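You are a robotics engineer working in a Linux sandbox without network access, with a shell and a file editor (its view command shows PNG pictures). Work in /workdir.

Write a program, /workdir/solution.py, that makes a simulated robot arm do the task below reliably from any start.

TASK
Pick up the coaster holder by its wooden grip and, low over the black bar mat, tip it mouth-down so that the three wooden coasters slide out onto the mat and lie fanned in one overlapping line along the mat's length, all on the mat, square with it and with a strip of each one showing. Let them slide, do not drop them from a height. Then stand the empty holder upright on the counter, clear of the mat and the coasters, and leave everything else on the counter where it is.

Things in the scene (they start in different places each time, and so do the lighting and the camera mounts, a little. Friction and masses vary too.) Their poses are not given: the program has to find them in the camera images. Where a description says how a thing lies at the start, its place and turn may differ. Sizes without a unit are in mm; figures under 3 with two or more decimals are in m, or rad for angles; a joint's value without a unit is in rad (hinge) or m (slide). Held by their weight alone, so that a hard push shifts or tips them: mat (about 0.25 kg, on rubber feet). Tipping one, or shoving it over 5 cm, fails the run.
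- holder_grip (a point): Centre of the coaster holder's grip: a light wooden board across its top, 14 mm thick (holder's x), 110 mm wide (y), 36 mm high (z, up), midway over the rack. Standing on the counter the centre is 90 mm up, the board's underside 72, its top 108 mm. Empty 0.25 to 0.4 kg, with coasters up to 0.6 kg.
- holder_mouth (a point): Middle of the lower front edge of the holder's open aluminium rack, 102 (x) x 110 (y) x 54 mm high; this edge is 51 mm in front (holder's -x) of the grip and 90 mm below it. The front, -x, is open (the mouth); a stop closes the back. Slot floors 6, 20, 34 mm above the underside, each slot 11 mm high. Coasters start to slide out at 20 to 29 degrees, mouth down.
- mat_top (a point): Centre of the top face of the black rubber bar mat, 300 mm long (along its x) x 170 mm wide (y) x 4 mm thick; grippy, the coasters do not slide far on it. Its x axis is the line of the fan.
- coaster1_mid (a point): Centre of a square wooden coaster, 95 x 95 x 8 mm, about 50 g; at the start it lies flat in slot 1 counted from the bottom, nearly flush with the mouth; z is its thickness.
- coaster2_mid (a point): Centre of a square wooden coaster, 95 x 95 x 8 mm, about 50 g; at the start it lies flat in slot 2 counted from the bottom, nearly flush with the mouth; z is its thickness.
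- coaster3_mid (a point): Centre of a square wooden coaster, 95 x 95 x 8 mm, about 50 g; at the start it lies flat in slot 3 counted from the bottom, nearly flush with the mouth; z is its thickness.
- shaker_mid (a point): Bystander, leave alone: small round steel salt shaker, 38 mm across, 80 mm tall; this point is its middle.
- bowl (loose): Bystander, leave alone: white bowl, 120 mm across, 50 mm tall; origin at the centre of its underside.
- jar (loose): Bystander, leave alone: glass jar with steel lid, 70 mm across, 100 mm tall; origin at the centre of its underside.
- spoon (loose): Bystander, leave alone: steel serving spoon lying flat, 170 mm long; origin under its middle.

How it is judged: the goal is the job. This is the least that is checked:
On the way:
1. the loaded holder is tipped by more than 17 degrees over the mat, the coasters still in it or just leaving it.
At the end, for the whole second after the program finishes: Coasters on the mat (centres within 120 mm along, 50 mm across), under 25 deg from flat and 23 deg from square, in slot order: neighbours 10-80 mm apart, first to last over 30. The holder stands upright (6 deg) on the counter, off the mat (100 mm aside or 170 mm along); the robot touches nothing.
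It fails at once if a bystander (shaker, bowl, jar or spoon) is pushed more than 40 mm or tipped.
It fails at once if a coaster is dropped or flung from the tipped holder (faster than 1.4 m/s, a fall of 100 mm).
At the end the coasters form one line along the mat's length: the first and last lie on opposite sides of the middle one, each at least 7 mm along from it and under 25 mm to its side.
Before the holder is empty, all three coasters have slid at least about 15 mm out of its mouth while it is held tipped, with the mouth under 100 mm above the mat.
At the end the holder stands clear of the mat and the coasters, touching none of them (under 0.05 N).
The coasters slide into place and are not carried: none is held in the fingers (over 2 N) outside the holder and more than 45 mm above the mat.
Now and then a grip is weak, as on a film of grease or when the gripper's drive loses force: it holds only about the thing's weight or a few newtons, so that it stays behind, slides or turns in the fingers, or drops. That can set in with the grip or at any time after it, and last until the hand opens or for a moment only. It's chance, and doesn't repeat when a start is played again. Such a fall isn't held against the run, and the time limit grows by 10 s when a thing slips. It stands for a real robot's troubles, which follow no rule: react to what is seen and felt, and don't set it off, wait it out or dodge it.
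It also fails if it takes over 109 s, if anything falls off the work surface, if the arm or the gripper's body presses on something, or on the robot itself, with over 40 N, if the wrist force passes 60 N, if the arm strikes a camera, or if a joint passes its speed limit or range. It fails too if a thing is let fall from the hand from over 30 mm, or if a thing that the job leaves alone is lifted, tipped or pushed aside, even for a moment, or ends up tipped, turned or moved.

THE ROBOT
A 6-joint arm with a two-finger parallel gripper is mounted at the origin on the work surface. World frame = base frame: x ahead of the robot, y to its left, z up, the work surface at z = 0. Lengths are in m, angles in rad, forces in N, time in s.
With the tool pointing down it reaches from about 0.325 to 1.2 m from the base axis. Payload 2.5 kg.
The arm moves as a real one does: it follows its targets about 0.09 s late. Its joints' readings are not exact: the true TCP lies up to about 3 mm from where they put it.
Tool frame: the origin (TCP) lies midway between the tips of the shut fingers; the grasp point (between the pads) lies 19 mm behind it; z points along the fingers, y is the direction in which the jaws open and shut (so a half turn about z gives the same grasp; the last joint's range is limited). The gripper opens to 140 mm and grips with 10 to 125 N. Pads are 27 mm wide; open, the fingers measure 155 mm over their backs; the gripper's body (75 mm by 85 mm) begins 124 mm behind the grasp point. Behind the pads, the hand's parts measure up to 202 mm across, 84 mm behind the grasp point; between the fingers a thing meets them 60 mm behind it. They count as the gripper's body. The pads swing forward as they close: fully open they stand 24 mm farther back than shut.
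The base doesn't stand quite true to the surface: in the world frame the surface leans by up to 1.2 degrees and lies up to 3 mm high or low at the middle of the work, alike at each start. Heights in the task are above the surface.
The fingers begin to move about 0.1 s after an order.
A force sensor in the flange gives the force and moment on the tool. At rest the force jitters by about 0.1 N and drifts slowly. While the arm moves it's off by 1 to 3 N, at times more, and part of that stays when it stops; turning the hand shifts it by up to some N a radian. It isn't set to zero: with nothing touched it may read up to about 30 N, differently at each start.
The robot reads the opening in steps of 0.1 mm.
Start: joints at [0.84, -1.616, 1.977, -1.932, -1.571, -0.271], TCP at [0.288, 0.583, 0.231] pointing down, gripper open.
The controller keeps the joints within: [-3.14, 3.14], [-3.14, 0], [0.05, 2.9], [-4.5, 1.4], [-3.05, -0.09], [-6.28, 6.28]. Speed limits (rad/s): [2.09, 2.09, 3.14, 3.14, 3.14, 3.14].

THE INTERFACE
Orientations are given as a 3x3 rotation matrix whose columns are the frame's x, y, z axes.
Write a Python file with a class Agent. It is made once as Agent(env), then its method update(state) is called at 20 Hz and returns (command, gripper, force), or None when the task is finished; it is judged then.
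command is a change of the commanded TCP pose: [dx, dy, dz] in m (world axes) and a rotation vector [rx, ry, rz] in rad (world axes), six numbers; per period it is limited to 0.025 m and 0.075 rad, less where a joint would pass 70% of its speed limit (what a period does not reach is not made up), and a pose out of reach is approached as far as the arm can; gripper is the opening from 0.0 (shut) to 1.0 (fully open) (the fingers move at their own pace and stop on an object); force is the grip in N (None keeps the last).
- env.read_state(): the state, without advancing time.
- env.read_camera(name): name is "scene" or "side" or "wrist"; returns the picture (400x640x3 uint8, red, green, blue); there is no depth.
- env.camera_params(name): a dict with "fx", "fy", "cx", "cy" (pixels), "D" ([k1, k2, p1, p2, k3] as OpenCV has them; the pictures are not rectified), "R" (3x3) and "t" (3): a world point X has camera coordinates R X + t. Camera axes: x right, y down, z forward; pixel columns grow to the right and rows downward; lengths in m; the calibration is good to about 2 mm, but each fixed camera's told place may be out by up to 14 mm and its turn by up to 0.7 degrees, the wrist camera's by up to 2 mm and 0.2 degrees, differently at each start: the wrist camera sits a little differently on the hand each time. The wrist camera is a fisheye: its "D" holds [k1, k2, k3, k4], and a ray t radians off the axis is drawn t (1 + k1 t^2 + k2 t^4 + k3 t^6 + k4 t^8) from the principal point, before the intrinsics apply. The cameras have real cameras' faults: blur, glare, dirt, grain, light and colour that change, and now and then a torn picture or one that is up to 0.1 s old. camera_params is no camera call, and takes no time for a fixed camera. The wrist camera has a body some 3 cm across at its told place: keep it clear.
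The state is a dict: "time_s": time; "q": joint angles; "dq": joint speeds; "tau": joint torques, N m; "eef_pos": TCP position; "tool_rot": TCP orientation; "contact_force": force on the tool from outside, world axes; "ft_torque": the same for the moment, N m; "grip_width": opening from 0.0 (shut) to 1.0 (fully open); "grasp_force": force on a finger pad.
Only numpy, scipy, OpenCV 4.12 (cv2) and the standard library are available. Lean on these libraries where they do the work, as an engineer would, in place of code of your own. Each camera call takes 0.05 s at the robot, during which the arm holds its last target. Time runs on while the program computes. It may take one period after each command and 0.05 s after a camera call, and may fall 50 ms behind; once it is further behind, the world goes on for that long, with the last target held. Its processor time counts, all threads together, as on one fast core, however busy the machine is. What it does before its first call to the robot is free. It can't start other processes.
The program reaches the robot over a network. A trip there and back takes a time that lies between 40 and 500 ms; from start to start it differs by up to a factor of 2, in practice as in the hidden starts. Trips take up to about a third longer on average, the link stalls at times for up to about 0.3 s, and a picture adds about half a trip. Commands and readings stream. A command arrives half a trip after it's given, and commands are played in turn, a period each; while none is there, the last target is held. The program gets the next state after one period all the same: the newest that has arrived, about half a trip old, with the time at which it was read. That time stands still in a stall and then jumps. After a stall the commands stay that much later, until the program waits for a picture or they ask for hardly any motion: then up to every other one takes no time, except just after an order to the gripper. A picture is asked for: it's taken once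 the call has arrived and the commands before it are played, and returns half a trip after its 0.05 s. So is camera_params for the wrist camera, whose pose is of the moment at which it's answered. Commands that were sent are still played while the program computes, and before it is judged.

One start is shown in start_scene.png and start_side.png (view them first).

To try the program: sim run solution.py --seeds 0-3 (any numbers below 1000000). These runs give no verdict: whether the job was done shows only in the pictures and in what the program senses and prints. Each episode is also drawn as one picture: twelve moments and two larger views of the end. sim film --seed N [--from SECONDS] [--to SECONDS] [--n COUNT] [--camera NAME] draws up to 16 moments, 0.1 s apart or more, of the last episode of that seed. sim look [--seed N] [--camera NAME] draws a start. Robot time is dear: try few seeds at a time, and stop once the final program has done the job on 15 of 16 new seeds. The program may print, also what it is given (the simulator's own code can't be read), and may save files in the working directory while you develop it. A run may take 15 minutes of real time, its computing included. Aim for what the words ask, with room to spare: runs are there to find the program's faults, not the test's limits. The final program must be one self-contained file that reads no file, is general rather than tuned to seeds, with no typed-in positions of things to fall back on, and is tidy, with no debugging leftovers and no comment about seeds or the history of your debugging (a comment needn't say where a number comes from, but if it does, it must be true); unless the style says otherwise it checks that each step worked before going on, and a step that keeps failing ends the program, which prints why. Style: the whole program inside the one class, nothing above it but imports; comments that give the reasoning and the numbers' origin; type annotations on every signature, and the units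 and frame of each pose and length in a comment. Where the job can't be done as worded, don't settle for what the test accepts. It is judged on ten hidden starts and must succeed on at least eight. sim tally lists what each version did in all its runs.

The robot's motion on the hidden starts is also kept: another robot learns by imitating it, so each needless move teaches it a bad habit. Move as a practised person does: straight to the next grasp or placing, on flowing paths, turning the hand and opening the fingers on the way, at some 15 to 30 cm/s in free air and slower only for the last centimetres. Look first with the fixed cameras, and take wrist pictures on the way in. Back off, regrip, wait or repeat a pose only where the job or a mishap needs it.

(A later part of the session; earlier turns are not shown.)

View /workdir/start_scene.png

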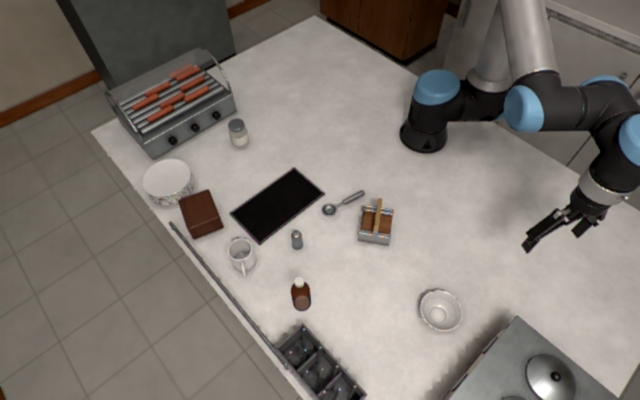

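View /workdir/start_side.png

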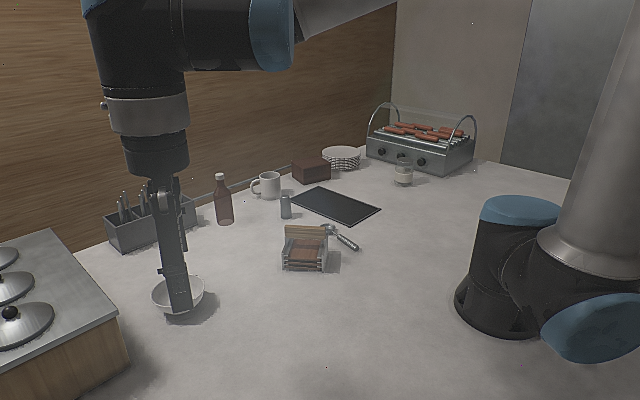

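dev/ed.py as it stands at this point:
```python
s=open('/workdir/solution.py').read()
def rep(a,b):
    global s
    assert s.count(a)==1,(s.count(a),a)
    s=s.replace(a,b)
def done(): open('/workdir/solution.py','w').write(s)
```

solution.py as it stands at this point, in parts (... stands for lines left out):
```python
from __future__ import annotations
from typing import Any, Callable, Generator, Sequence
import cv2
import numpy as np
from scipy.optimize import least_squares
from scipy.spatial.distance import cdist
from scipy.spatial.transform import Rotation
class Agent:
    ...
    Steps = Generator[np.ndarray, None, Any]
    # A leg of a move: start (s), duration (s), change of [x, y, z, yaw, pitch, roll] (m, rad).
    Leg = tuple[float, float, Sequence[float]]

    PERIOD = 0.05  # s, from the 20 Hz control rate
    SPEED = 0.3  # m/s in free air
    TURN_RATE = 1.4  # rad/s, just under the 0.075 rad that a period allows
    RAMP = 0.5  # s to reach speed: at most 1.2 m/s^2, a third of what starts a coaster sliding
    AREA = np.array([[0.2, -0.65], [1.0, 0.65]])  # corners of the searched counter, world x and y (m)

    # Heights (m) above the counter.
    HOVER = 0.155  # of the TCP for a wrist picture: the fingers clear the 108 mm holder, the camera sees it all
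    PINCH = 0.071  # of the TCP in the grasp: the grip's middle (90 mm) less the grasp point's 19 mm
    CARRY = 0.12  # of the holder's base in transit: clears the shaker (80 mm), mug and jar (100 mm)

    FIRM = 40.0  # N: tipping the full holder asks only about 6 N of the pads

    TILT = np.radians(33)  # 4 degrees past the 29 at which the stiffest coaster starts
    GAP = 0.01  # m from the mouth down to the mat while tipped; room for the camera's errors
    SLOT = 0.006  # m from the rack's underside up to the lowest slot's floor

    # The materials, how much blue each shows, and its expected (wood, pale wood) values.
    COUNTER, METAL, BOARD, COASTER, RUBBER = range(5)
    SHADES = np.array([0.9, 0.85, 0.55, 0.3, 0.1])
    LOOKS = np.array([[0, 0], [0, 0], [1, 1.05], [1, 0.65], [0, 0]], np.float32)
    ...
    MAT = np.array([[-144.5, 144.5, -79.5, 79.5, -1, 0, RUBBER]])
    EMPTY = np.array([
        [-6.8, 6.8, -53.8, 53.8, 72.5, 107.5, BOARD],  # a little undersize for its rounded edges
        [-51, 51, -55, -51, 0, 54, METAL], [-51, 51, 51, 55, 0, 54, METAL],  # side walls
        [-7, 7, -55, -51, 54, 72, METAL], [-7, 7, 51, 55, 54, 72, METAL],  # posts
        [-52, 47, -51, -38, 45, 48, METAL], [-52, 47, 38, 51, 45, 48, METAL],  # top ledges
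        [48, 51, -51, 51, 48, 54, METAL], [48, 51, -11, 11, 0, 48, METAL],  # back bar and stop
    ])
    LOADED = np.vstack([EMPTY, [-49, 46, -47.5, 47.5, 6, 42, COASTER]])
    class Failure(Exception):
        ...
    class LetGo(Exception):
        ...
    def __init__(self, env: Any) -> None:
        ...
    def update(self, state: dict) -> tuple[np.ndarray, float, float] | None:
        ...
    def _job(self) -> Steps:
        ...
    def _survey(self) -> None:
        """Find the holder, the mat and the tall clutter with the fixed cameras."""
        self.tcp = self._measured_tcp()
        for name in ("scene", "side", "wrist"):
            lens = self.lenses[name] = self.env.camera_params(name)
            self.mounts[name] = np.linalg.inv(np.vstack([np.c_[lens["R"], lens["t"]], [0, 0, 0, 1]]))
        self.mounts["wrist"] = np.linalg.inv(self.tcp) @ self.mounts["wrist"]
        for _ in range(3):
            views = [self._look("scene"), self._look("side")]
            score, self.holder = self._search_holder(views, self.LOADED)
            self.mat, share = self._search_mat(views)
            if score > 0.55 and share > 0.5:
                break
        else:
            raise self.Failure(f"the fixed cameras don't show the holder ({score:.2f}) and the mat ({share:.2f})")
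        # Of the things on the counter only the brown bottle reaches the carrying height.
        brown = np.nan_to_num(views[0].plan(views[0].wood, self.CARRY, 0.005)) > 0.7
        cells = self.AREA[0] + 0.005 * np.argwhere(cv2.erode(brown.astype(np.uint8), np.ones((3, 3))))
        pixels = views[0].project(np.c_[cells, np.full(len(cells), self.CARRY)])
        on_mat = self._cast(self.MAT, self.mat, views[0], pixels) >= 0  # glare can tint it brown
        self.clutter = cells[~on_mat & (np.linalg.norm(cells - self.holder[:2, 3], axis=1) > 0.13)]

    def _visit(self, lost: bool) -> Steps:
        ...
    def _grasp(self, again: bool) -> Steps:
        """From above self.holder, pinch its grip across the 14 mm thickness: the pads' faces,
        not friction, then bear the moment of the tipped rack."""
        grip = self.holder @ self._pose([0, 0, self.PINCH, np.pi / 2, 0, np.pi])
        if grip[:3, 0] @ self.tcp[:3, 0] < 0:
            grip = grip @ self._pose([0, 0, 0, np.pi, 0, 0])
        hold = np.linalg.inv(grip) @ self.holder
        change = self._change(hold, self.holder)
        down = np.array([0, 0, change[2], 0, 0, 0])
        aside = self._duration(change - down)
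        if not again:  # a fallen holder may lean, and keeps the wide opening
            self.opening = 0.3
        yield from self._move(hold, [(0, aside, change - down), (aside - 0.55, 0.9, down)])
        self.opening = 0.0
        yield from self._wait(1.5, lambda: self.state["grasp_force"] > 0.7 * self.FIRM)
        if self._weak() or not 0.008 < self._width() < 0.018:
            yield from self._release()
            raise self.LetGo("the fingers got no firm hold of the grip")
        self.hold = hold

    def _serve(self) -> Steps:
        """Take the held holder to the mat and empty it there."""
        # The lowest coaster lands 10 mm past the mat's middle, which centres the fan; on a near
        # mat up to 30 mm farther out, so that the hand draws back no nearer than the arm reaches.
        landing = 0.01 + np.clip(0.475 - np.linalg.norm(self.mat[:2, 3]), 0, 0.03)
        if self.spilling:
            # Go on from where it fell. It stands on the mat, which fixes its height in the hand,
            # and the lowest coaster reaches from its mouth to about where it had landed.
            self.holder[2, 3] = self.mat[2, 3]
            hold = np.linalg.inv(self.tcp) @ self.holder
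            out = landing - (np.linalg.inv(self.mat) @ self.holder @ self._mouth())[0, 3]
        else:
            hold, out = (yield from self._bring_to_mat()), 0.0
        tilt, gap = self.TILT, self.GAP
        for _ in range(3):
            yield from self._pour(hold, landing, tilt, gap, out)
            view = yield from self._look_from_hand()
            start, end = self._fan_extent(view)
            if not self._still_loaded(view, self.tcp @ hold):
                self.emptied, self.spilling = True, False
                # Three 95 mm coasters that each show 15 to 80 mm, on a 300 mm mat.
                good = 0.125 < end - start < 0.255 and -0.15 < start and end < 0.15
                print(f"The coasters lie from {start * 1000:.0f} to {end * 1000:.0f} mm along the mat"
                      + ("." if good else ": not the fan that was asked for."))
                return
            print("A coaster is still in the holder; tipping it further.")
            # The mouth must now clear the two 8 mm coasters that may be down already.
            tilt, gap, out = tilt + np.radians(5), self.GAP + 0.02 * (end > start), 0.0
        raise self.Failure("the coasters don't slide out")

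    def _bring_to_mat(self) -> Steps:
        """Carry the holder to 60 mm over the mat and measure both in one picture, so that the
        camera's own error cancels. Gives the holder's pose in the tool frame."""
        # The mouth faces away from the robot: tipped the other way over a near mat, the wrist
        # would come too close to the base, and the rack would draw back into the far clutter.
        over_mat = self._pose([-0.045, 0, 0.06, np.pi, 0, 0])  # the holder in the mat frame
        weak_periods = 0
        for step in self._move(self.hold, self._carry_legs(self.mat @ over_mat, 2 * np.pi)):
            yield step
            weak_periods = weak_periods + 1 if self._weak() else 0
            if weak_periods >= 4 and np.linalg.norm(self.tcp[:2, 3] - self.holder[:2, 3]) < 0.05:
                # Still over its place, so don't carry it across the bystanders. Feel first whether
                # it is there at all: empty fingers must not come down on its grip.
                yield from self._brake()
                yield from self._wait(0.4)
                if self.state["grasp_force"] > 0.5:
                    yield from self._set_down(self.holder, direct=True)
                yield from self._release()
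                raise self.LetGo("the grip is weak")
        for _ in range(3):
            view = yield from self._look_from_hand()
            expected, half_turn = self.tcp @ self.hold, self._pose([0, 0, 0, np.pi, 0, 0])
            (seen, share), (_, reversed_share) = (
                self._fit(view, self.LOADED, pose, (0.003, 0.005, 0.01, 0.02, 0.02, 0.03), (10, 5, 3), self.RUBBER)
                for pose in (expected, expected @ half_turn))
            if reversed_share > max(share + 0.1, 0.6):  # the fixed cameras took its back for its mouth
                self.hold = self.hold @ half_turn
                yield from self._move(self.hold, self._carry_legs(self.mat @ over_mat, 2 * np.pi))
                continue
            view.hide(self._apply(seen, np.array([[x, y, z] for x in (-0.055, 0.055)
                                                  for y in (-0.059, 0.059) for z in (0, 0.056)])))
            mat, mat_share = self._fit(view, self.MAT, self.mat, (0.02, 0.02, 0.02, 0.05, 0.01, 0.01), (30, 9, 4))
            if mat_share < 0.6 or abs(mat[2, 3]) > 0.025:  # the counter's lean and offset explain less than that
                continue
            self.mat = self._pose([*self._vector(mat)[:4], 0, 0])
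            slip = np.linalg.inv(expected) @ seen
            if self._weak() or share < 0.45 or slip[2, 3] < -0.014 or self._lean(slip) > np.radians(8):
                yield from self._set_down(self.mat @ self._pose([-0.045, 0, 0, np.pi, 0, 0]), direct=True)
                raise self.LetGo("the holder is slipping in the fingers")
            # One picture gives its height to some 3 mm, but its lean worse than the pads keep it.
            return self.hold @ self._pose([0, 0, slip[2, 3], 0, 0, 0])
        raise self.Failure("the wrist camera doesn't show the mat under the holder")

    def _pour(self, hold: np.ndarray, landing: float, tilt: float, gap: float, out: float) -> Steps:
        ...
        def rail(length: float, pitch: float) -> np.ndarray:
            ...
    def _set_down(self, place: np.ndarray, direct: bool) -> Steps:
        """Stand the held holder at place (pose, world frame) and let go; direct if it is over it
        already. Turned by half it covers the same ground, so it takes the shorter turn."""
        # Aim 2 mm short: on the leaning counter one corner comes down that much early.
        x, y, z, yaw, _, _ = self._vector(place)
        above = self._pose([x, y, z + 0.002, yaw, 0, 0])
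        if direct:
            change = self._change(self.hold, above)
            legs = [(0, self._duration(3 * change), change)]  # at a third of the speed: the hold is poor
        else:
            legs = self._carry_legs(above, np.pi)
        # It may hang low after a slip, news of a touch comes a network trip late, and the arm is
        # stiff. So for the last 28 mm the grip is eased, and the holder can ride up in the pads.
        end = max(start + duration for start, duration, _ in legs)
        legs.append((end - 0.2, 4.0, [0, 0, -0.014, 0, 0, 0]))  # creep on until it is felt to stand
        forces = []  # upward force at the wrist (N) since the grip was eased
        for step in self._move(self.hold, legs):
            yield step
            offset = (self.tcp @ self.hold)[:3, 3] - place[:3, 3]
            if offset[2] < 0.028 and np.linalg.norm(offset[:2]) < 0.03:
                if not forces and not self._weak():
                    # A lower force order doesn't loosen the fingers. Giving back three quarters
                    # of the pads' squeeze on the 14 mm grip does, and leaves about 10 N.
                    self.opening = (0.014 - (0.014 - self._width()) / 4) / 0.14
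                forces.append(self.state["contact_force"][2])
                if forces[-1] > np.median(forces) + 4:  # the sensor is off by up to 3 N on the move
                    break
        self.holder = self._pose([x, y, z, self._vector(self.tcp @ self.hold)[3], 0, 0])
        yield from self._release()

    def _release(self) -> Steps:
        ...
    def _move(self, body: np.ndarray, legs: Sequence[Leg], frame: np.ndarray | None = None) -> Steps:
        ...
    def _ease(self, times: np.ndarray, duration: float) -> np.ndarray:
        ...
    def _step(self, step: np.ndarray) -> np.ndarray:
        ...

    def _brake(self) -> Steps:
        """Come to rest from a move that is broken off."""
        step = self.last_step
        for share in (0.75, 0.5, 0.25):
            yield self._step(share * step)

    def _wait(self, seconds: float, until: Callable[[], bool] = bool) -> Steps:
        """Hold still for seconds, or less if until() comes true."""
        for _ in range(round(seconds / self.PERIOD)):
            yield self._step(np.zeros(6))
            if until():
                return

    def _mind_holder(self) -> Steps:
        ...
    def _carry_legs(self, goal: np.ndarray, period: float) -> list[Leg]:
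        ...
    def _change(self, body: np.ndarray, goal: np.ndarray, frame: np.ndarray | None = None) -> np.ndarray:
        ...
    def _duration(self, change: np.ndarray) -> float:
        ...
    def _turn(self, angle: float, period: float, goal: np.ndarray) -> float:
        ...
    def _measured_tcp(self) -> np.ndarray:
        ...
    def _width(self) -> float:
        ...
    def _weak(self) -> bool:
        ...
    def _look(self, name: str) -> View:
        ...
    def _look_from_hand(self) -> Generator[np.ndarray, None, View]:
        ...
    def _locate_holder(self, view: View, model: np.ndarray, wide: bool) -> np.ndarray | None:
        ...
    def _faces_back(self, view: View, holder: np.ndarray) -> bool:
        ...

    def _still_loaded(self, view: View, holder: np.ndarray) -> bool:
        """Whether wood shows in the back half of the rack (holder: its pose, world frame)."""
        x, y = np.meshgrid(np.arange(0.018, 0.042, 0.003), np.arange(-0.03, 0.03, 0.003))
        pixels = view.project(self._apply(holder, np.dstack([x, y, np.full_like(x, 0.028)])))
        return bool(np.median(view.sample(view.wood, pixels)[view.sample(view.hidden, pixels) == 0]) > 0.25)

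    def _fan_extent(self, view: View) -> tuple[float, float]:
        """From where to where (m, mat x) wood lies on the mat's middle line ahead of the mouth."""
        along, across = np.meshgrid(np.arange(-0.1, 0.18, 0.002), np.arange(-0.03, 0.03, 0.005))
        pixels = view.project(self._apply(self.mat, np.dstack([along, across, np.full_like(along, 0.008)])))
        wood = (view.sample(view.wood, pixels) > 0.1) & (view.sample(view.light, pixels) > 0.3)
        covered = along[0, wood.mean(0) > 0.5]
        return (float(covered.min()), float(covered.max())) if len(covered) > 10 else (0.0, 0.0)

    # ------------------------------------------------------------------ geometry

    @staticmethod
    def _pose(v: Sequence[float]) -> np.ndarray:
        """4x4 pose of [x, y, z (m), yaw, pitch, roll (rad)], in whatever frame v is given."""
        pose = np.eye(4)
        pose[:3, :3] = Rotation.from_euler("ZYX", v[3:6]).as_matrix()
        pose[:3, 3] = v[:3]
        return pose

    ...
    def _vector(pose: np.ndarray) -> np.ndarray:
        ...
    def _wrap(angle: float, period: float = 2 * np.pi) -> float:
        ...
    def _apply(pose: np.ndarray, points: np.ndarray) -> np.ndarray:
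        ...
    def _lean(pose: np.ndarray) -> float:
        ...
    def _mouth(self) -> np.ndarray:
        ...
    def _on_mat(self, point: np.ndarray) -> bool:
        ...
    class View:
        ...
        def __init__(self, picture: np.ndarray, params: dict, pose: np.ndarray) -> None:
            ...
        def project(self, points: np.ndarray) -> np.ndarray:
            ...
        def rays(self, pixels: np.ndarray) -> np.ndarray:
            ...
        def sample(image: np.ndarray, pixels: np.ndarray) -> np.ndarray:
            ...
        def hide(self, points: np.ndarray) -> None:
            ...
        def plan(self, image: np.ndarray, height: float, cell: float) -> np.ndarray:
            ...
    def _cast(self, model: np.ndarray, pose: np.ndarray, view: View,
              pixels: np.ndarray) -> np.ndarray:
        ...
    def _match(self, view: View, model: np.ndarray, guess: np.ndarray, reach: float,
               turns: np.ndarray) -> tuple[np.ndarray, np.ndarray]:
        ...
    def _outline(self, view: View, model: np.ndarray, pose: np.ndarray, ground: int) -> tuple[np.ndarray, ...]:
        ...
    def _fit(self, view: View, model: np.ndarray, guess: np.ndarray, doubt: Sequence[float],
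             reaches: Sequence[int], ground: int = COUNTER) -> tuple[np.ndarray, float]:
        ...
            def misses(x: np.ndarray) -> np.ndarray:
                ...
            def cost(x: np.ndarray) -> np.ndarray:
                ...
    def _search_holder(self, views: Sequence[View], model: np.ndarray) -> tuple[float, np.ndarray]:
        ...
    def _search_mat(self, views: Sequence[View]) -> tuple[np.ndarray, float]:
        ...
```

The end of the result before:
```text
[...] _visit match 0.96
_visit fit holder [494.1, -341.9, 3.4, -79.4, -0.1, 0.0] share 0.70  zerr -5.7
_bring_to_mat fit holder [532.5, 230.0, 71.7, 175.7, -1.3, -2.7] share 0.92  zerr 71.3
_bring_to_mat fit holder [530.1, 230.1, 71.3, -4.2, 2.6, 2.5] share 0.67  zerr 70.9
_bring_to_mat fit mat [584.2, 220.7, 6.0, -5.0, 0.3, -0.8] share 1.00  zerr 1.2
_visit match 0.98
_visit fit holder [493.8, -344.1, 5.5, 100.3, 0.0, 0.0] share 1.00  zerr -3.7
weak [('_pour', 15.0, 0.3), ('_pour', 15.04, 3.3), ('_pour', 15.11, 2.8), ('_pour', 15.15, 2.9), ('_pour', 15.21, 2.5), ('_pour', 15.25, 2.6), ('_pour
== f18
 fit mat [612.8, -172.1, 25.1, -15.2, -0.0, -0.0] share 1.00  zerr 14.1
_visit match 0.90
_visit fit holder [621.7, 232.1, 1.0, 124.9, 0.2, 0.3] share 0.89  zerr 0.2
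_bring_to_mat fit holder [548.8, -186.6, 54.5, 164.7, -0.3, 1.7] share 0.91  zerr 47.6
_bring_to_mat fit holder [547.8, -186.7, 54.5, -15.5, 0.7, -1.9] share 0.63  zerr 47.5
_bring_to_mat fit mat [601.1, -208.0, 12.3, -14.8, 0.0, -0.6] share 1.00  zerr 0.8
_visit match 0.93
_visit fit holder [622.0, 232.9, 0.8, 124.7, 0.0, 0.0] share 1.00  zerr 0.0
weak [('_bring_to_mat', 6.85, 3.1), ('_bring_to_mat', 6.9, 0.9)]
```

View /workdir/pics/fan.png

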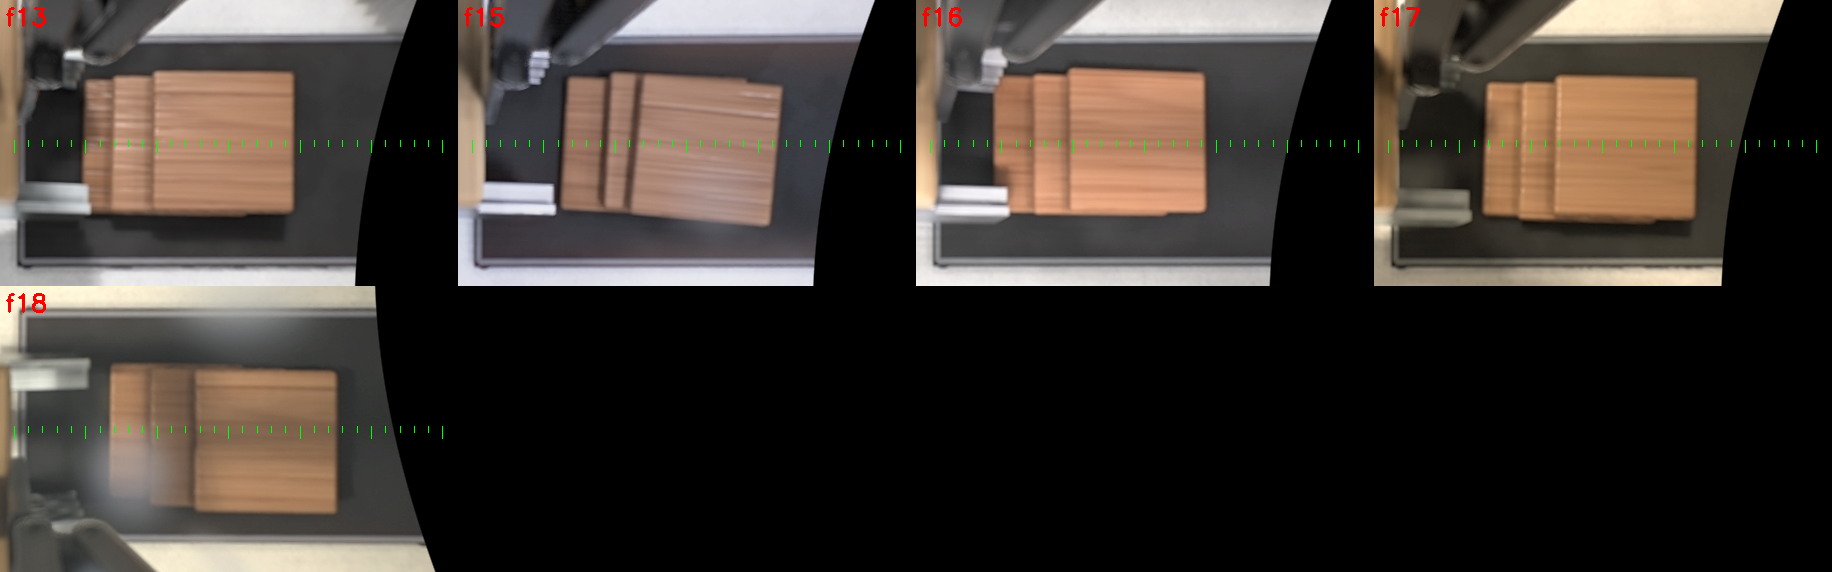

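```bash
cd /workdir/dev; python3 - <<'E'
from ed import *
rep('''            legs = [(0, self._duration(3 * change), change)]  # at a third of the speed: the hold is poor''','''            down = np.array([0, 0, change[2], 0, 0, 0])
            aside = self._duration(change - down)
            # Down at a third of the usual speed, since the hold is poor.
            legs = [(0, aside, change - down), (aside - 0.55, self._duration(3 * down), down)]''')
rep('''            return self.hold @ self._pose([0, 0, slip[2, 3], 0, 0, 0])
''','''            hold = self.hold @ self._pose([0, 0, slip[2, 3], 0, 0, 0])
            if slip[2, 3] < -0.003:  # it has slid down, and will meet the counter that much sooner
                self.hold = hold
            return hold
''')
rep("until: Callable[[], bool] = bool)","until: Callable[[], bool] | None = None)"); rep("            if until():","            if until is not None and until():")
rep("at most 1.2 m/s^2, a third of what starts a coaster sliding","about 1 m/s^2, under a third of what starts a coaster sliding")
rep("    # Heights (m) above the counter.\n","    # Heights (m, world frame; the counter is within about 15 mm of zero).\n")
rep("    PINCH = 0.071  # of the TCP in the grasp: the grip's middle (90 mm) less the grasp point's 19 mm\n","")
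rep("clears the shaker (80 mm), mug and jar (100 mm)\n","clears the shaker (80 mm) and the jar (100 mm)\n")
rep("    FIRM = 40.0","    PINCH = 0.071  # m, the TCP over the holder's base: the grip's middle (90 mm) less the grasp point's 19 mm\n    FIRM = 40.0")
rep("# Of the things on the counter only the brown bottle reaches the carrying height.","# Of the things near the way, only the brown bottle reaches the carrying height.")
a=s.index('    def _fan_extent'); b=s.index('    # ------------------------------------------------------------------ geometry')
rep(s[a:b],'''    def _fan_extent(self, view: View) -> tuple[float, float]:
        """From where to where (m, mat x) wood lies on the mat's middle line ahead of the mouth.
        Wood that runs out of the picture counts as reaching the mat's end."""
        along, across = np.meshgrid(np.arange(-0.1, 0.15, 0.002), np.arange(-0.03, 0.03, 0.005))
        pixels = view.project(self._apply(self.mat, np.dstack([along, across, np.full_like(along, 0.008)])))
        light = view.sample(view.light, pixels)
        covered = ((view.sample(view.wood, pixels) > 0.1) & (light > 0.3)).mean(0) > 0.5
        if covered.sum() < 10:
            return 0.0, 0.0
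        runs_out = covered[np.isfinite(light).all(0)][-1]
        return float(along[0, covered].min()), 0.15 if runs_out else float(along[0, covered].max())

''')
rep("good = 0.125 < end - start < 0.255 and -0.15 < start and end < 0.15","good = end - start > 0.125 and end < 0.15")
rep("# Three 95 mm coasters that each show 15 to 80 mm, on a 300 mm mat.","# A 95 mm coaster and two strips of 15 mm or more, short of the mat's end.")
rep('''                print(f"The coasters lie from {start * 1000:.0f} to {end * 1000:.0f} mm along the mat"
                      + ("." if good else ": not the fan that was asked for."))''','''                print(f"The coasters are seen from {start * 1000:.0f} to {end * 1000:.0f} mm along the mat"
                      + ("." if good else ", which may not be the fan that was asked for."))''')
done()
E
awk 'length>120{print FILENAME": "FNR": "length}' ../solution.py; sed -n 1,330p ../solution.py
```

```text
../solution.py: 277: 121
../solution.py: 467: 123
../solution.py: 502: 123
../solution.py: 700: 125
from __future__ import annotations

from typing import Any, Callable, Generator, Sequence

import cv2
import numpy as np
from scipy.optimize import least_squares
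from scipy.spatial.distance import cdist
from scipy.spatial.transform import Rotation


class Agent:
    """Pours three coasters from their holder into a fan on the bar mat, and puts the holder back.

    Lengths are in m and angles in rad unless a comment says otherwise; a pose is a 4x4 matrix.
    Frames: world = the robot's base. Holder: origin under the middle of its base, x to its back,
    z up. Mouth: origin at the rack's lower front edge, x out of the mouth, z up. Mat: origin at
    the middle of its top, x along it away from the robot, z up.

    The steps are generators that yield one command for each control period.
    """

    Steps = Generator[np.ndarray, None, Any]
    # A leg of a move: start (s), duration (s), change of [x, y, z, yaw, pitch, roll] (m, rad).
    Leg = tuple[float, float, Sequence[float]]

    PERIOD = 0.05  # s, from the 20 Hz control rate
    SPEED = 0.3  # m/s in free air
    TURN_RATE = 1.4  # rad/s, just under the 0.075 rad that a period allows
    RAMP = 0.5  # s to reach speed: about 1 m/s^2, under a third of what starts a coaster sliding
    AREA = np.array([[0.2, -0.65], [1.0, 0.65]])  # corners of the searched counter, world x and y (m)

    # Heights (m, world frame; the counter is within about 15 mm of zero).
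    HOVER = 0.155  # of the TCP for a wrist picture: the fingers clear the 108 mm holder, the camera sees it all
    CARRY = 0.12  # of the holder's base in transit: clears the shaker (80 mm) and the jar (100 mm)

    PINCH = 0.071  # m, the TCP over the holder's base: the grip's middle (90 mm) less the grasp point's 19 mm
    FIRM = 40.0  # N: tipping the full holder asks only about 6 N of the pads

    TILT = np.radians(33)  # 4 degrees past the 29 at which the stiffest coaster starts
    GAP = 0.01  # m from the mouth down to the mat while tipped; room for the camera's errors
    SLOT = 0.006  # m from the rack's underside up to the lowest slot's floor

    # The materials, how much blue each shows, and its expected (wood, pale wood) values.
    COUNTER, METAL, BOARD, COASTER, RUBBER = range(5)
    SHADES = np.array([0.9, 0.85, 0.55, 0.3, 0.1])
    LOOKS = np.array([[0, 0], [0, 0], [1, 1.05], [1, 0.65], [0, 0]], np.float32)
    # Models are lists of boxes [x0, x1, y0, y1, z0, z1, material], in mm in the thing's own frame.
    # The main sizes are the task's; the mat's rim, the ledges and the back are read off wrist pictures.
    MAT = np.array([[-144.5, 144.5, -79.5, 79.5, -1, 0, RUBBER]])
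    EMPTY = np.array([
        [-6.8, 6.8, -53.8, 53.8, 72.5, 107.5, BOARD],  # a little undersize for its rounded edges
        [-51, 51, -55, -51, 0, 54, METAL], [-51, 51, 51, 55, 0, 54, METAL],  # side walls
        [-7, 7, -55, -51, 54, 72, METAL], [-7, 7, 51, 55, 54, 72, METAL],  # posts
        [-52, 47, -51, -38, 45, 48, METAL], [-52, 47, 38, 51, 45, 48, METAL],  # top ledges
        [48, 51, -51, 51, 48, 54, METAL], [48, 51, -11, 11, 0, 48, METAL],  # back bar and stop
    ])
    LOADED = np.vstack([EMPTY, [-49, 46, -47.5, 47.5, 6, 42, COASTER]])

    class Failure(Exception):
        """A step that keeps failing; it ends the program."""

    class LetGo(Exception):
        """The holder has left the hand before its time; self.holder says about where it is."""

    def __init__(self, env: Any) -> None:
        self.env = env
        self.state: dict = {}
        self.opening = 1.0  # the gripper's order, as a share of 140 mm
        self.tcp = np.eye(4)  # commanded TCP pose, world frame
        self.last_step = np.zeros(6)  # the latest command (m, rad; world axes)
        self.lenses: dict[str, dict] = {}
        self.mounts: dict[str, np.ndarray] = {}  # camera poses: "wrist" in the tool frame, others in the world
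        self.holder = np.eye(4)  # where the holder last stood, world frame
        self.hold: np.ndarray | None = None  # the holder in the tool frame, while it is held
        self.mat = np.eye(4)  # world frame
        self.clutter = np.zeros((0, 2))  # brown things that may be too tall to pass over, world x and y (m)
        self.spilling = False  # coasters may stick out of the holder
        self.emptied = False
        self.steps = self._job()

    def update(self, state: dict) -> tuple[np.ndarray, float, float] | None:
        """One control period: the change of TCP pose (m, rad; world axes), the opening and the grip (N)."""
        self.state = state
        try:
            return next(self.steps), self.opening, self.FIRM
        except self.Failure as failure:
            print(f"Stopped: {failure}.")
        except StopIteration:
            pass
        return None

    # ------------------------------------------------------------------- the job

    def _job(self) -> Steps:
        """Fetch, pour, put back; after a mishap, find the holder again and go on from there."""
        self._survey()
        rough = self.holder
        yield from self._visit(lost=False)
        home = self.holder  # known to be free, and well away from the mat
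        # The scene camera is out by about as much at the mat as it proved to be at the holder.
        self.mat[:2, 3] += home[:2, 3] - rough[:2, 3]
        for attempt in range(5):
            try:
                yield from self._grasp(again=attempt > 0)
                if not self.emptied:
                    yield from self._serve()
                yield from self._set_down(home, direct=False)
                yield from self._visit(lost=False)
            except self.LetGo as mishap:
                print(f"{self.state['time_s']:.1f} s: {mishap}; looking for the holder.")
                yield from self._visit(lost=True)
            if self.emptied and np.linalg.norm(self.holder[:2, 3] - home[:2, 3]) < 0.025:
                print("Done: the holder is empty and stands where it stood.")
                return
        raise self.Failure("five grasps were not enough to finish the job")

    def _survey(self) -> None:
        """Find the holder, the mat and the tall clutter with the fixed cameras."""
        self.tcp = self._measured_tcp()
        for name in ("scene", "side", "wrist"):
            lens = self.lenses[name] = self.env.camera_params(name)
            self.mounts[name] = np.linalg.inv(np.vstack([np.c_[lens["R"], lens["t"]], [0, 0, 0, 1]]))
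        self.mounts["wrist"] = np.linalg.inv(self.tcp) @ self.mounts["wrist"]
        for _ in range(3):
            views = [self._look("scene"), self._look("side")]
            score, self.holder = self._search_holder(views, self.LOADED)
            self.mat, share = self._search_mat(views)
            if score > 0.55 and share > 0.5:
                break
        else:
            raise self.Failure(f"the fixed cameras don't show the holder ({score:.2f}) and the mat ({share:.2f})")
        # Of the things near the way, only the brown bottle reaches the carrying height.
        brown = np.nan_to_num(views[0].plan(views[0].wood, self.CARRY, 0.005)) > 0.7
        cells = self.AREA[0] + 0.005 * np.argwhere(cv2.erode(brown.astype(np.uint8), np.ones((3, 3))))
        pixels = views[0].project(np.c_[cells, np.full(len(cells), self.CARRY)])
        on_mat = self._cast(self.MAT, self.mat, views[0], pixels) >= 0  # glare can tint it brown
        self.clutter = cells[~on_mat & (np.linalg.norm(cells - self.holder[:2, 3], axis=1) > 0.13)]

    def _visit(self, lost: bool) -> Steps:
        """Bring the opened hand over self.holder, and correct that pose from a wrist picture.
        lost: it may have fallen, so search widely, and look again from straight above it."""
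        model = self.EMPTY if self.emptied else self.LOADED
        self.opening = 0.5  # 70 mm: room for the fixed cameras' error, yet narrower than the rack
        upright = self._pose([0, 0, 0, 0, 0, np.pi])  # a frame at the TCP with z up, in the tool frame
        misses = 0
        for _ in range(6):
            now, goal = self._vector(self.tcp @ upright), self._vector(self.holder)
            change = np.r_[goal[:2], self.HOVER + 0.02 * lost, 0, 0, 0] - now
            change[3] = self._turn(goal[3] + np.pi / 2 - now[3], np.pi, goal[:2])
            if np.abs(change).max() > 0.002:
                # Fingers that are down at the holder's grip rise clear before they go sideways.
                rise = np.array([0, 0, max(change[2], 0), 0, 0, 0])
                legs = [(0, 0.7, rise), (0.4 * (now[2] < 0.13), self._duration(change - rise), change - rise)]
                yield from self._move(upright, legs)
            view = yield from self._look_from_hand()
            pose = self._locate_holder(view, model, wide=lost or misses > 0)
            if pose is not None:
                self.holder, error = pose, self._vector(np.linalg.inv(self.holder) @ pose)
                if not lost or (np.linalg.norm(error[:2]) < 0.02 and abs(error[3]) < 0.2):
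                    return
            elif (misses := misses + 1) == 2:
                score, pose = self._search_holder([self._look("scene"), self._look("side")], model)
                self.holder = pose if score > 0.55 else self.holder
            elif misses == 3:
                break
        raise self.Failure("the holder is not to be seen standing on its base")

    def _grasp(self, again: bool) -> Steps:
        """From above self.holder, pinch its grip across the 14 mm thickness: the pads' faces,
        not friction, then bear the moment of the tipped rack."""
        grip = self.holder @ self._pose([0, 0, self.PINCH, np.pi / 2, 0, np.pi])
        if grip[:3, 0] @ self.tcp[:3, 0] < 0:
            grip = grip @ self._pose([0, 0, 0, np.pi, 0, 0])
        hold = np.linalg.inv(grip) @ self.holder
        change = self._change(hold, self.holder)
        down = np.array([0, 0, change[2], 0, 0, 0])
        aside = self._duration(change - down)
        if not again:  # a fallen holder may lean, and keeps the wide opening
            self.opening = 0.3
        yield from self._move(hold, [(0, aside, change - down), (aside - 0.55, 0.9, down)])
        self.opening = 0.0
        yield from self._wait(1.5, lambda: self.state["grasp_force"] > 0.7 * self.FIRM)
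        if self._weak() or not 0.008 < self._width() < 0.018:
            yield from self._release()
            raise self.LetGo("the fingers got no firm hold of the grip")
        self.hold = hold

    def _serve(self) -> Steps:
        """Take the held holder to the mat and empty it there."""
        # The lowest coaster lands 10 mm past the mat's middle, which centres the fan; on a near
        # mat up to 30 mm farther out, so that the hand draws back no nearer than the arm reaches.
        landing = 0.01 + np.clip(0.475 - np.linalg.norm(self.mat[:2, 3]), 0, 0.03)
        if self.spilling:
            # Go on from where it fell. It stands on the mat, which fixes its height in the hand,
            # and the lowest coaster reaches from its mouth to about where it had landed.
            self.holder[2, 3] = self.mat[2, 3]
            hold = np.linalg.inv(self.tcp) @ self.holder
            out = landing - (np.linalg.inv(self.mat) @ self.holder @ self._mouth())[0, 3]
        else:
            hold, out = (yield from self._bring_to_mat()), 0.0
        tilt, gap = self.TILT, self.GAP
        for _ in range(3):
            yield from self._pour(hold, landing, tilt, gap, out)
            view = yield from self._look_from_hand()
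            start, end = self._fan_extent(view)
            if not self._still_loaded(view, self.tcp @ hold):
                self.emptied, self.spilling = True, False
                # A 95 mm coaster and two strips of 15 mm or more, short of the mat's end.
                good = end - start > 0.125 and end < 0.15
                print(f"The coasters are seen from {start * 1000:.0f} to {end * 1000:.0f} mm along the mat"
                      + ("." if good else ", which may not be the fan that was asked for."))
                return
            print("A coaster is still in the holder; tipping it further.")
            # The mouth must now clear the two 8 mm coasters that may be down already.
            tilt, gap, out = tilt + np.radians(5), self.GAP + 0.02 * (end > start), 0.0
        raise self.Failure("the coasters don't slide out")

    def _bring_to_mat(self) -> Steps:
        """Carry the holder to 60 mm over the mat and measure both in one picture, so that the
        camera's own error cancels. Gives the holder's pose in the tool frame."""
        # The mouth faces away from the robot: tipped the other way over a near mat, the wrist
        # would come too close to the base, and the rack would draw back into the far clutter.
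        over_mat = self._pose([-0.045, 0, 0.06, np.pi, 0, 0])  # the holder in the mat frame
        weak_periods = 0
        for step in self._move(self.hold, self._carry_legs(self.mat @ over_mat, 2 * np.pi)):
            yield step
            weak_periods = weak_periods + 1 if self._weak() else 0
            if weak_periods >= 4 and np.linalg.norm(self.tcp[:2, 3] - self.holder[:2, 3]) < 0.05:
                # Still over its place, so don't carry it across the bystanders. Feel first whether
                # it is there at all: empty fingers must not come down on its grip.
                yield from self._brake()
                yield from self._wait(0.4)
                if self.state["grasp_force"] > 0.5:
                    yield from self._set_down(self.holder, direct=True)
                yield from self._release()
                raise self.LetGo("the grip is weak")
        for _ in range(3):
            view = yield from self._look_from_hand()
            expected, half_turn = self.tcp @ self.hold, self._pose([0, 0, 0, np.pi, 0, 0])
            (seen, share), (_, reversed_share) = (
                self._fit(view, self.LOADED, pose, (0.003, 0.005, 0.01, 0.02, 0.02, 0.03), (10, 5, 3), self.RUBBER)
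                for pose in (expected, expected @ half_turn))
            if reversed_share > max(share + 0.1, 0.6):  # the fixed cameras took its back for its mouth
                self.hold = self.hold @ half_turn
                yield from self._move(self.hold, self._carry_legs(self.mat @ over_mat, 2 * np.pi))
                continue
            view.hide(self._apply(seen, np.array([[x, y, z] for x in (-0.055, 0.055)
                                                  for y in (-0.059, 0.059) for z in (0, 0.056)])))
            mat, mat_share = self._fit(view, self.MAT, self.mat, (0.02, 0.02, 0.02, 0.05, 0.01, 0.01), (30, 9, 4))
            if mat_share < 0.6 or abs(mat[2, 3]) > 0.025:  # the counter's lean and offset explain less than that
                continue
            self.mat = self._pose([*self._vector(mat)[:4], 0, 0])
            slip = np.linalg.inv(expected) @ seen
            if self._weak() or share < 0.45 or slip[2, 3] < -0.014 or self._lean(slip) > np.radians(8):
                yield from self._set_down(self.mat @ self._pose([-0.045, 0, 0, np.pi, 0, 0]), direct=True)
                raise self.LetGo("the holder is slipping in the fingers")
            # One picture gives its height to some 3 mm, but its lean worse than the pads keep it.
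            hold = self.hold @ self._pose([0, 0, slip[2, 3], 0, 0, 0])
            if slip[2, 3] < -0.003:  # it has slid down, and will meet the counter that much sooner
                self.hold = hold
            return hold
        raise self.Failure("the wrist camera doesn't show the mat under the holder")

    def _pour(self, hold: np.ndarray, landing: float, tilt: float, gap: float, out: float) -> Steps:
        """Tip the holder (hold: its pose in the tool frame) with its mouth gap (m) above the mat,
        and draw it off the coasters. The lowest one's front edge lands at landing (m, mat x);
        out (m) is how far it sticks out already.

        Each coaster slides until its front edge meets the mat. The slots are 14 mm apart, so the
        edges land 14 / sin(tilt) = 26 mm apart or so: that is the fan. The holder then backs
        off along its slots, so as not to pry on the coasters, and they settle on each other.
        """
        def rail(length: float, pitch: float) -> np.ndarray:
            """The mouth (as for _pose, mat frame) at pitch (rad), with length (m) of the lowest
            coaster out and its front edge on the mat."""
            return self._vector(self._pose([landing, 0, 0, 0, pitch, 0]) @ self._pose([-length, 0, -self.SLOT, 0, 0, 0]))

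        # At 70 mm the lowest coaster is the last one in. It is then lowered, to leave from a
        # small height, until the mouth is 23 mm clear of its 95 mm.
        first = float(np.clip(out, (gap + self.SLOT * np.cos(tilt)) / np.sin(tilt), 0.118))
        tipped, drawn, free = (rail(length, np.interp(length, [0.07, 0.118], [tilt, np.radians(13)]))
                               for length in (first, max(first, 0.07), 0.118))
        mouth = hold @ self._mouth()
        change = self._change(mouth, self._pose(tipped), self.mat)
        # Come to 17 degrees, where nothing slides yet, and go on at 6 degrees a second: tipped
        # briskly, a slick top coaster gathers speed and skids on past the others.
        if out > 0:
            slow = tipped - rail(first, min(tipped[4], np.radians(17)))  # about the edge that is down
        else:
            # More tilt pulls the landing places back and would wedge a coaster that is down
            # early, so the mouth glides 20 mm forward meanwhile.
            slow = np.array([0.02, 0, 0, 0, tilt - np.radians(17), 0])
        end = 0.6 + slow[4] / np.radians(6) + self.RAMP
        legs = [(0, 1.0, change - slow), (0.6, end - 0.6, slow),
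                (end - 0.2, 1.1, drawn - tipped), (end + 0.45, 1.2, free - drawn)]
        for step in self._move(mouth, legs, self.mat):
            yield step
            self.spilling |= self._lean(self._measured_tcp() @ hold) > np.radians(20)

    def _set_down(self, place: np.ndarray, direct: bool) -> Steps:
        """Stand the held holder at place (pose, world frame) and let go; direct if it is over it
        already. Turned by half it covers the same ground, so it takes the shorter turn."""
        # Aim 2 mm short: on the leaning counter one corner comes down that much early.
        x, y, z, yaw, _, _ = self._vector(place)
        above = self._pose([x, y, z + 0.002, yaw, 0, 0])
        if direct:
            change = self._change(self.hold, above)
            down = np.array([0, 0, change[2], 0, 0, 0])
            aside = self._duration(change - down)
            # Down at a third of the usual speed, since the hold is poor.
            legs = [(0, aside, change - down), (aside - 0.55, self._duration(3 * down), down)]
        else:
            legs = self._carry_legs(above, np.pi)
        # It may hang low after a slip, news of a touch comes a network trip late, and the arm is
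        # stiff. So for the last 28 mm the grip is eased, and the holder can ride up in the pads.
        end = max(start + duration for start, duration, _ in legs)
        legs.append((end - 0.2, 4.0, [0, 0, -0.014, 0, 0, 0]))  # creep on until it is felt to stand
        forces = []  # upward force at the wrist (N) since the grip was eased
        for step in self._move(self.hold, legs):
            yield step
            offset = (self.tcp @ self.hold)[:3, 3] - place[:3, 3]
            if offset[2] < 0.028 and np.linalg.norm(offset[:2]) < 0.03:
                if not forces and not self._weak():
                    # A lower force order doesn't loosen the fingers. Giving back three quarters
                    # of the pads' squeeze on the 14 mm grip does, and leaves about 10 N.
                    self.opening = (0.014 - (0.014 - self._width()) / 4) / 0.14
                forces.append(self.state["contact_force"][2])
                if forces[-1] > np.median(forces) + 4:  # the sensor is off by up to 3 N on the move
                    break
```

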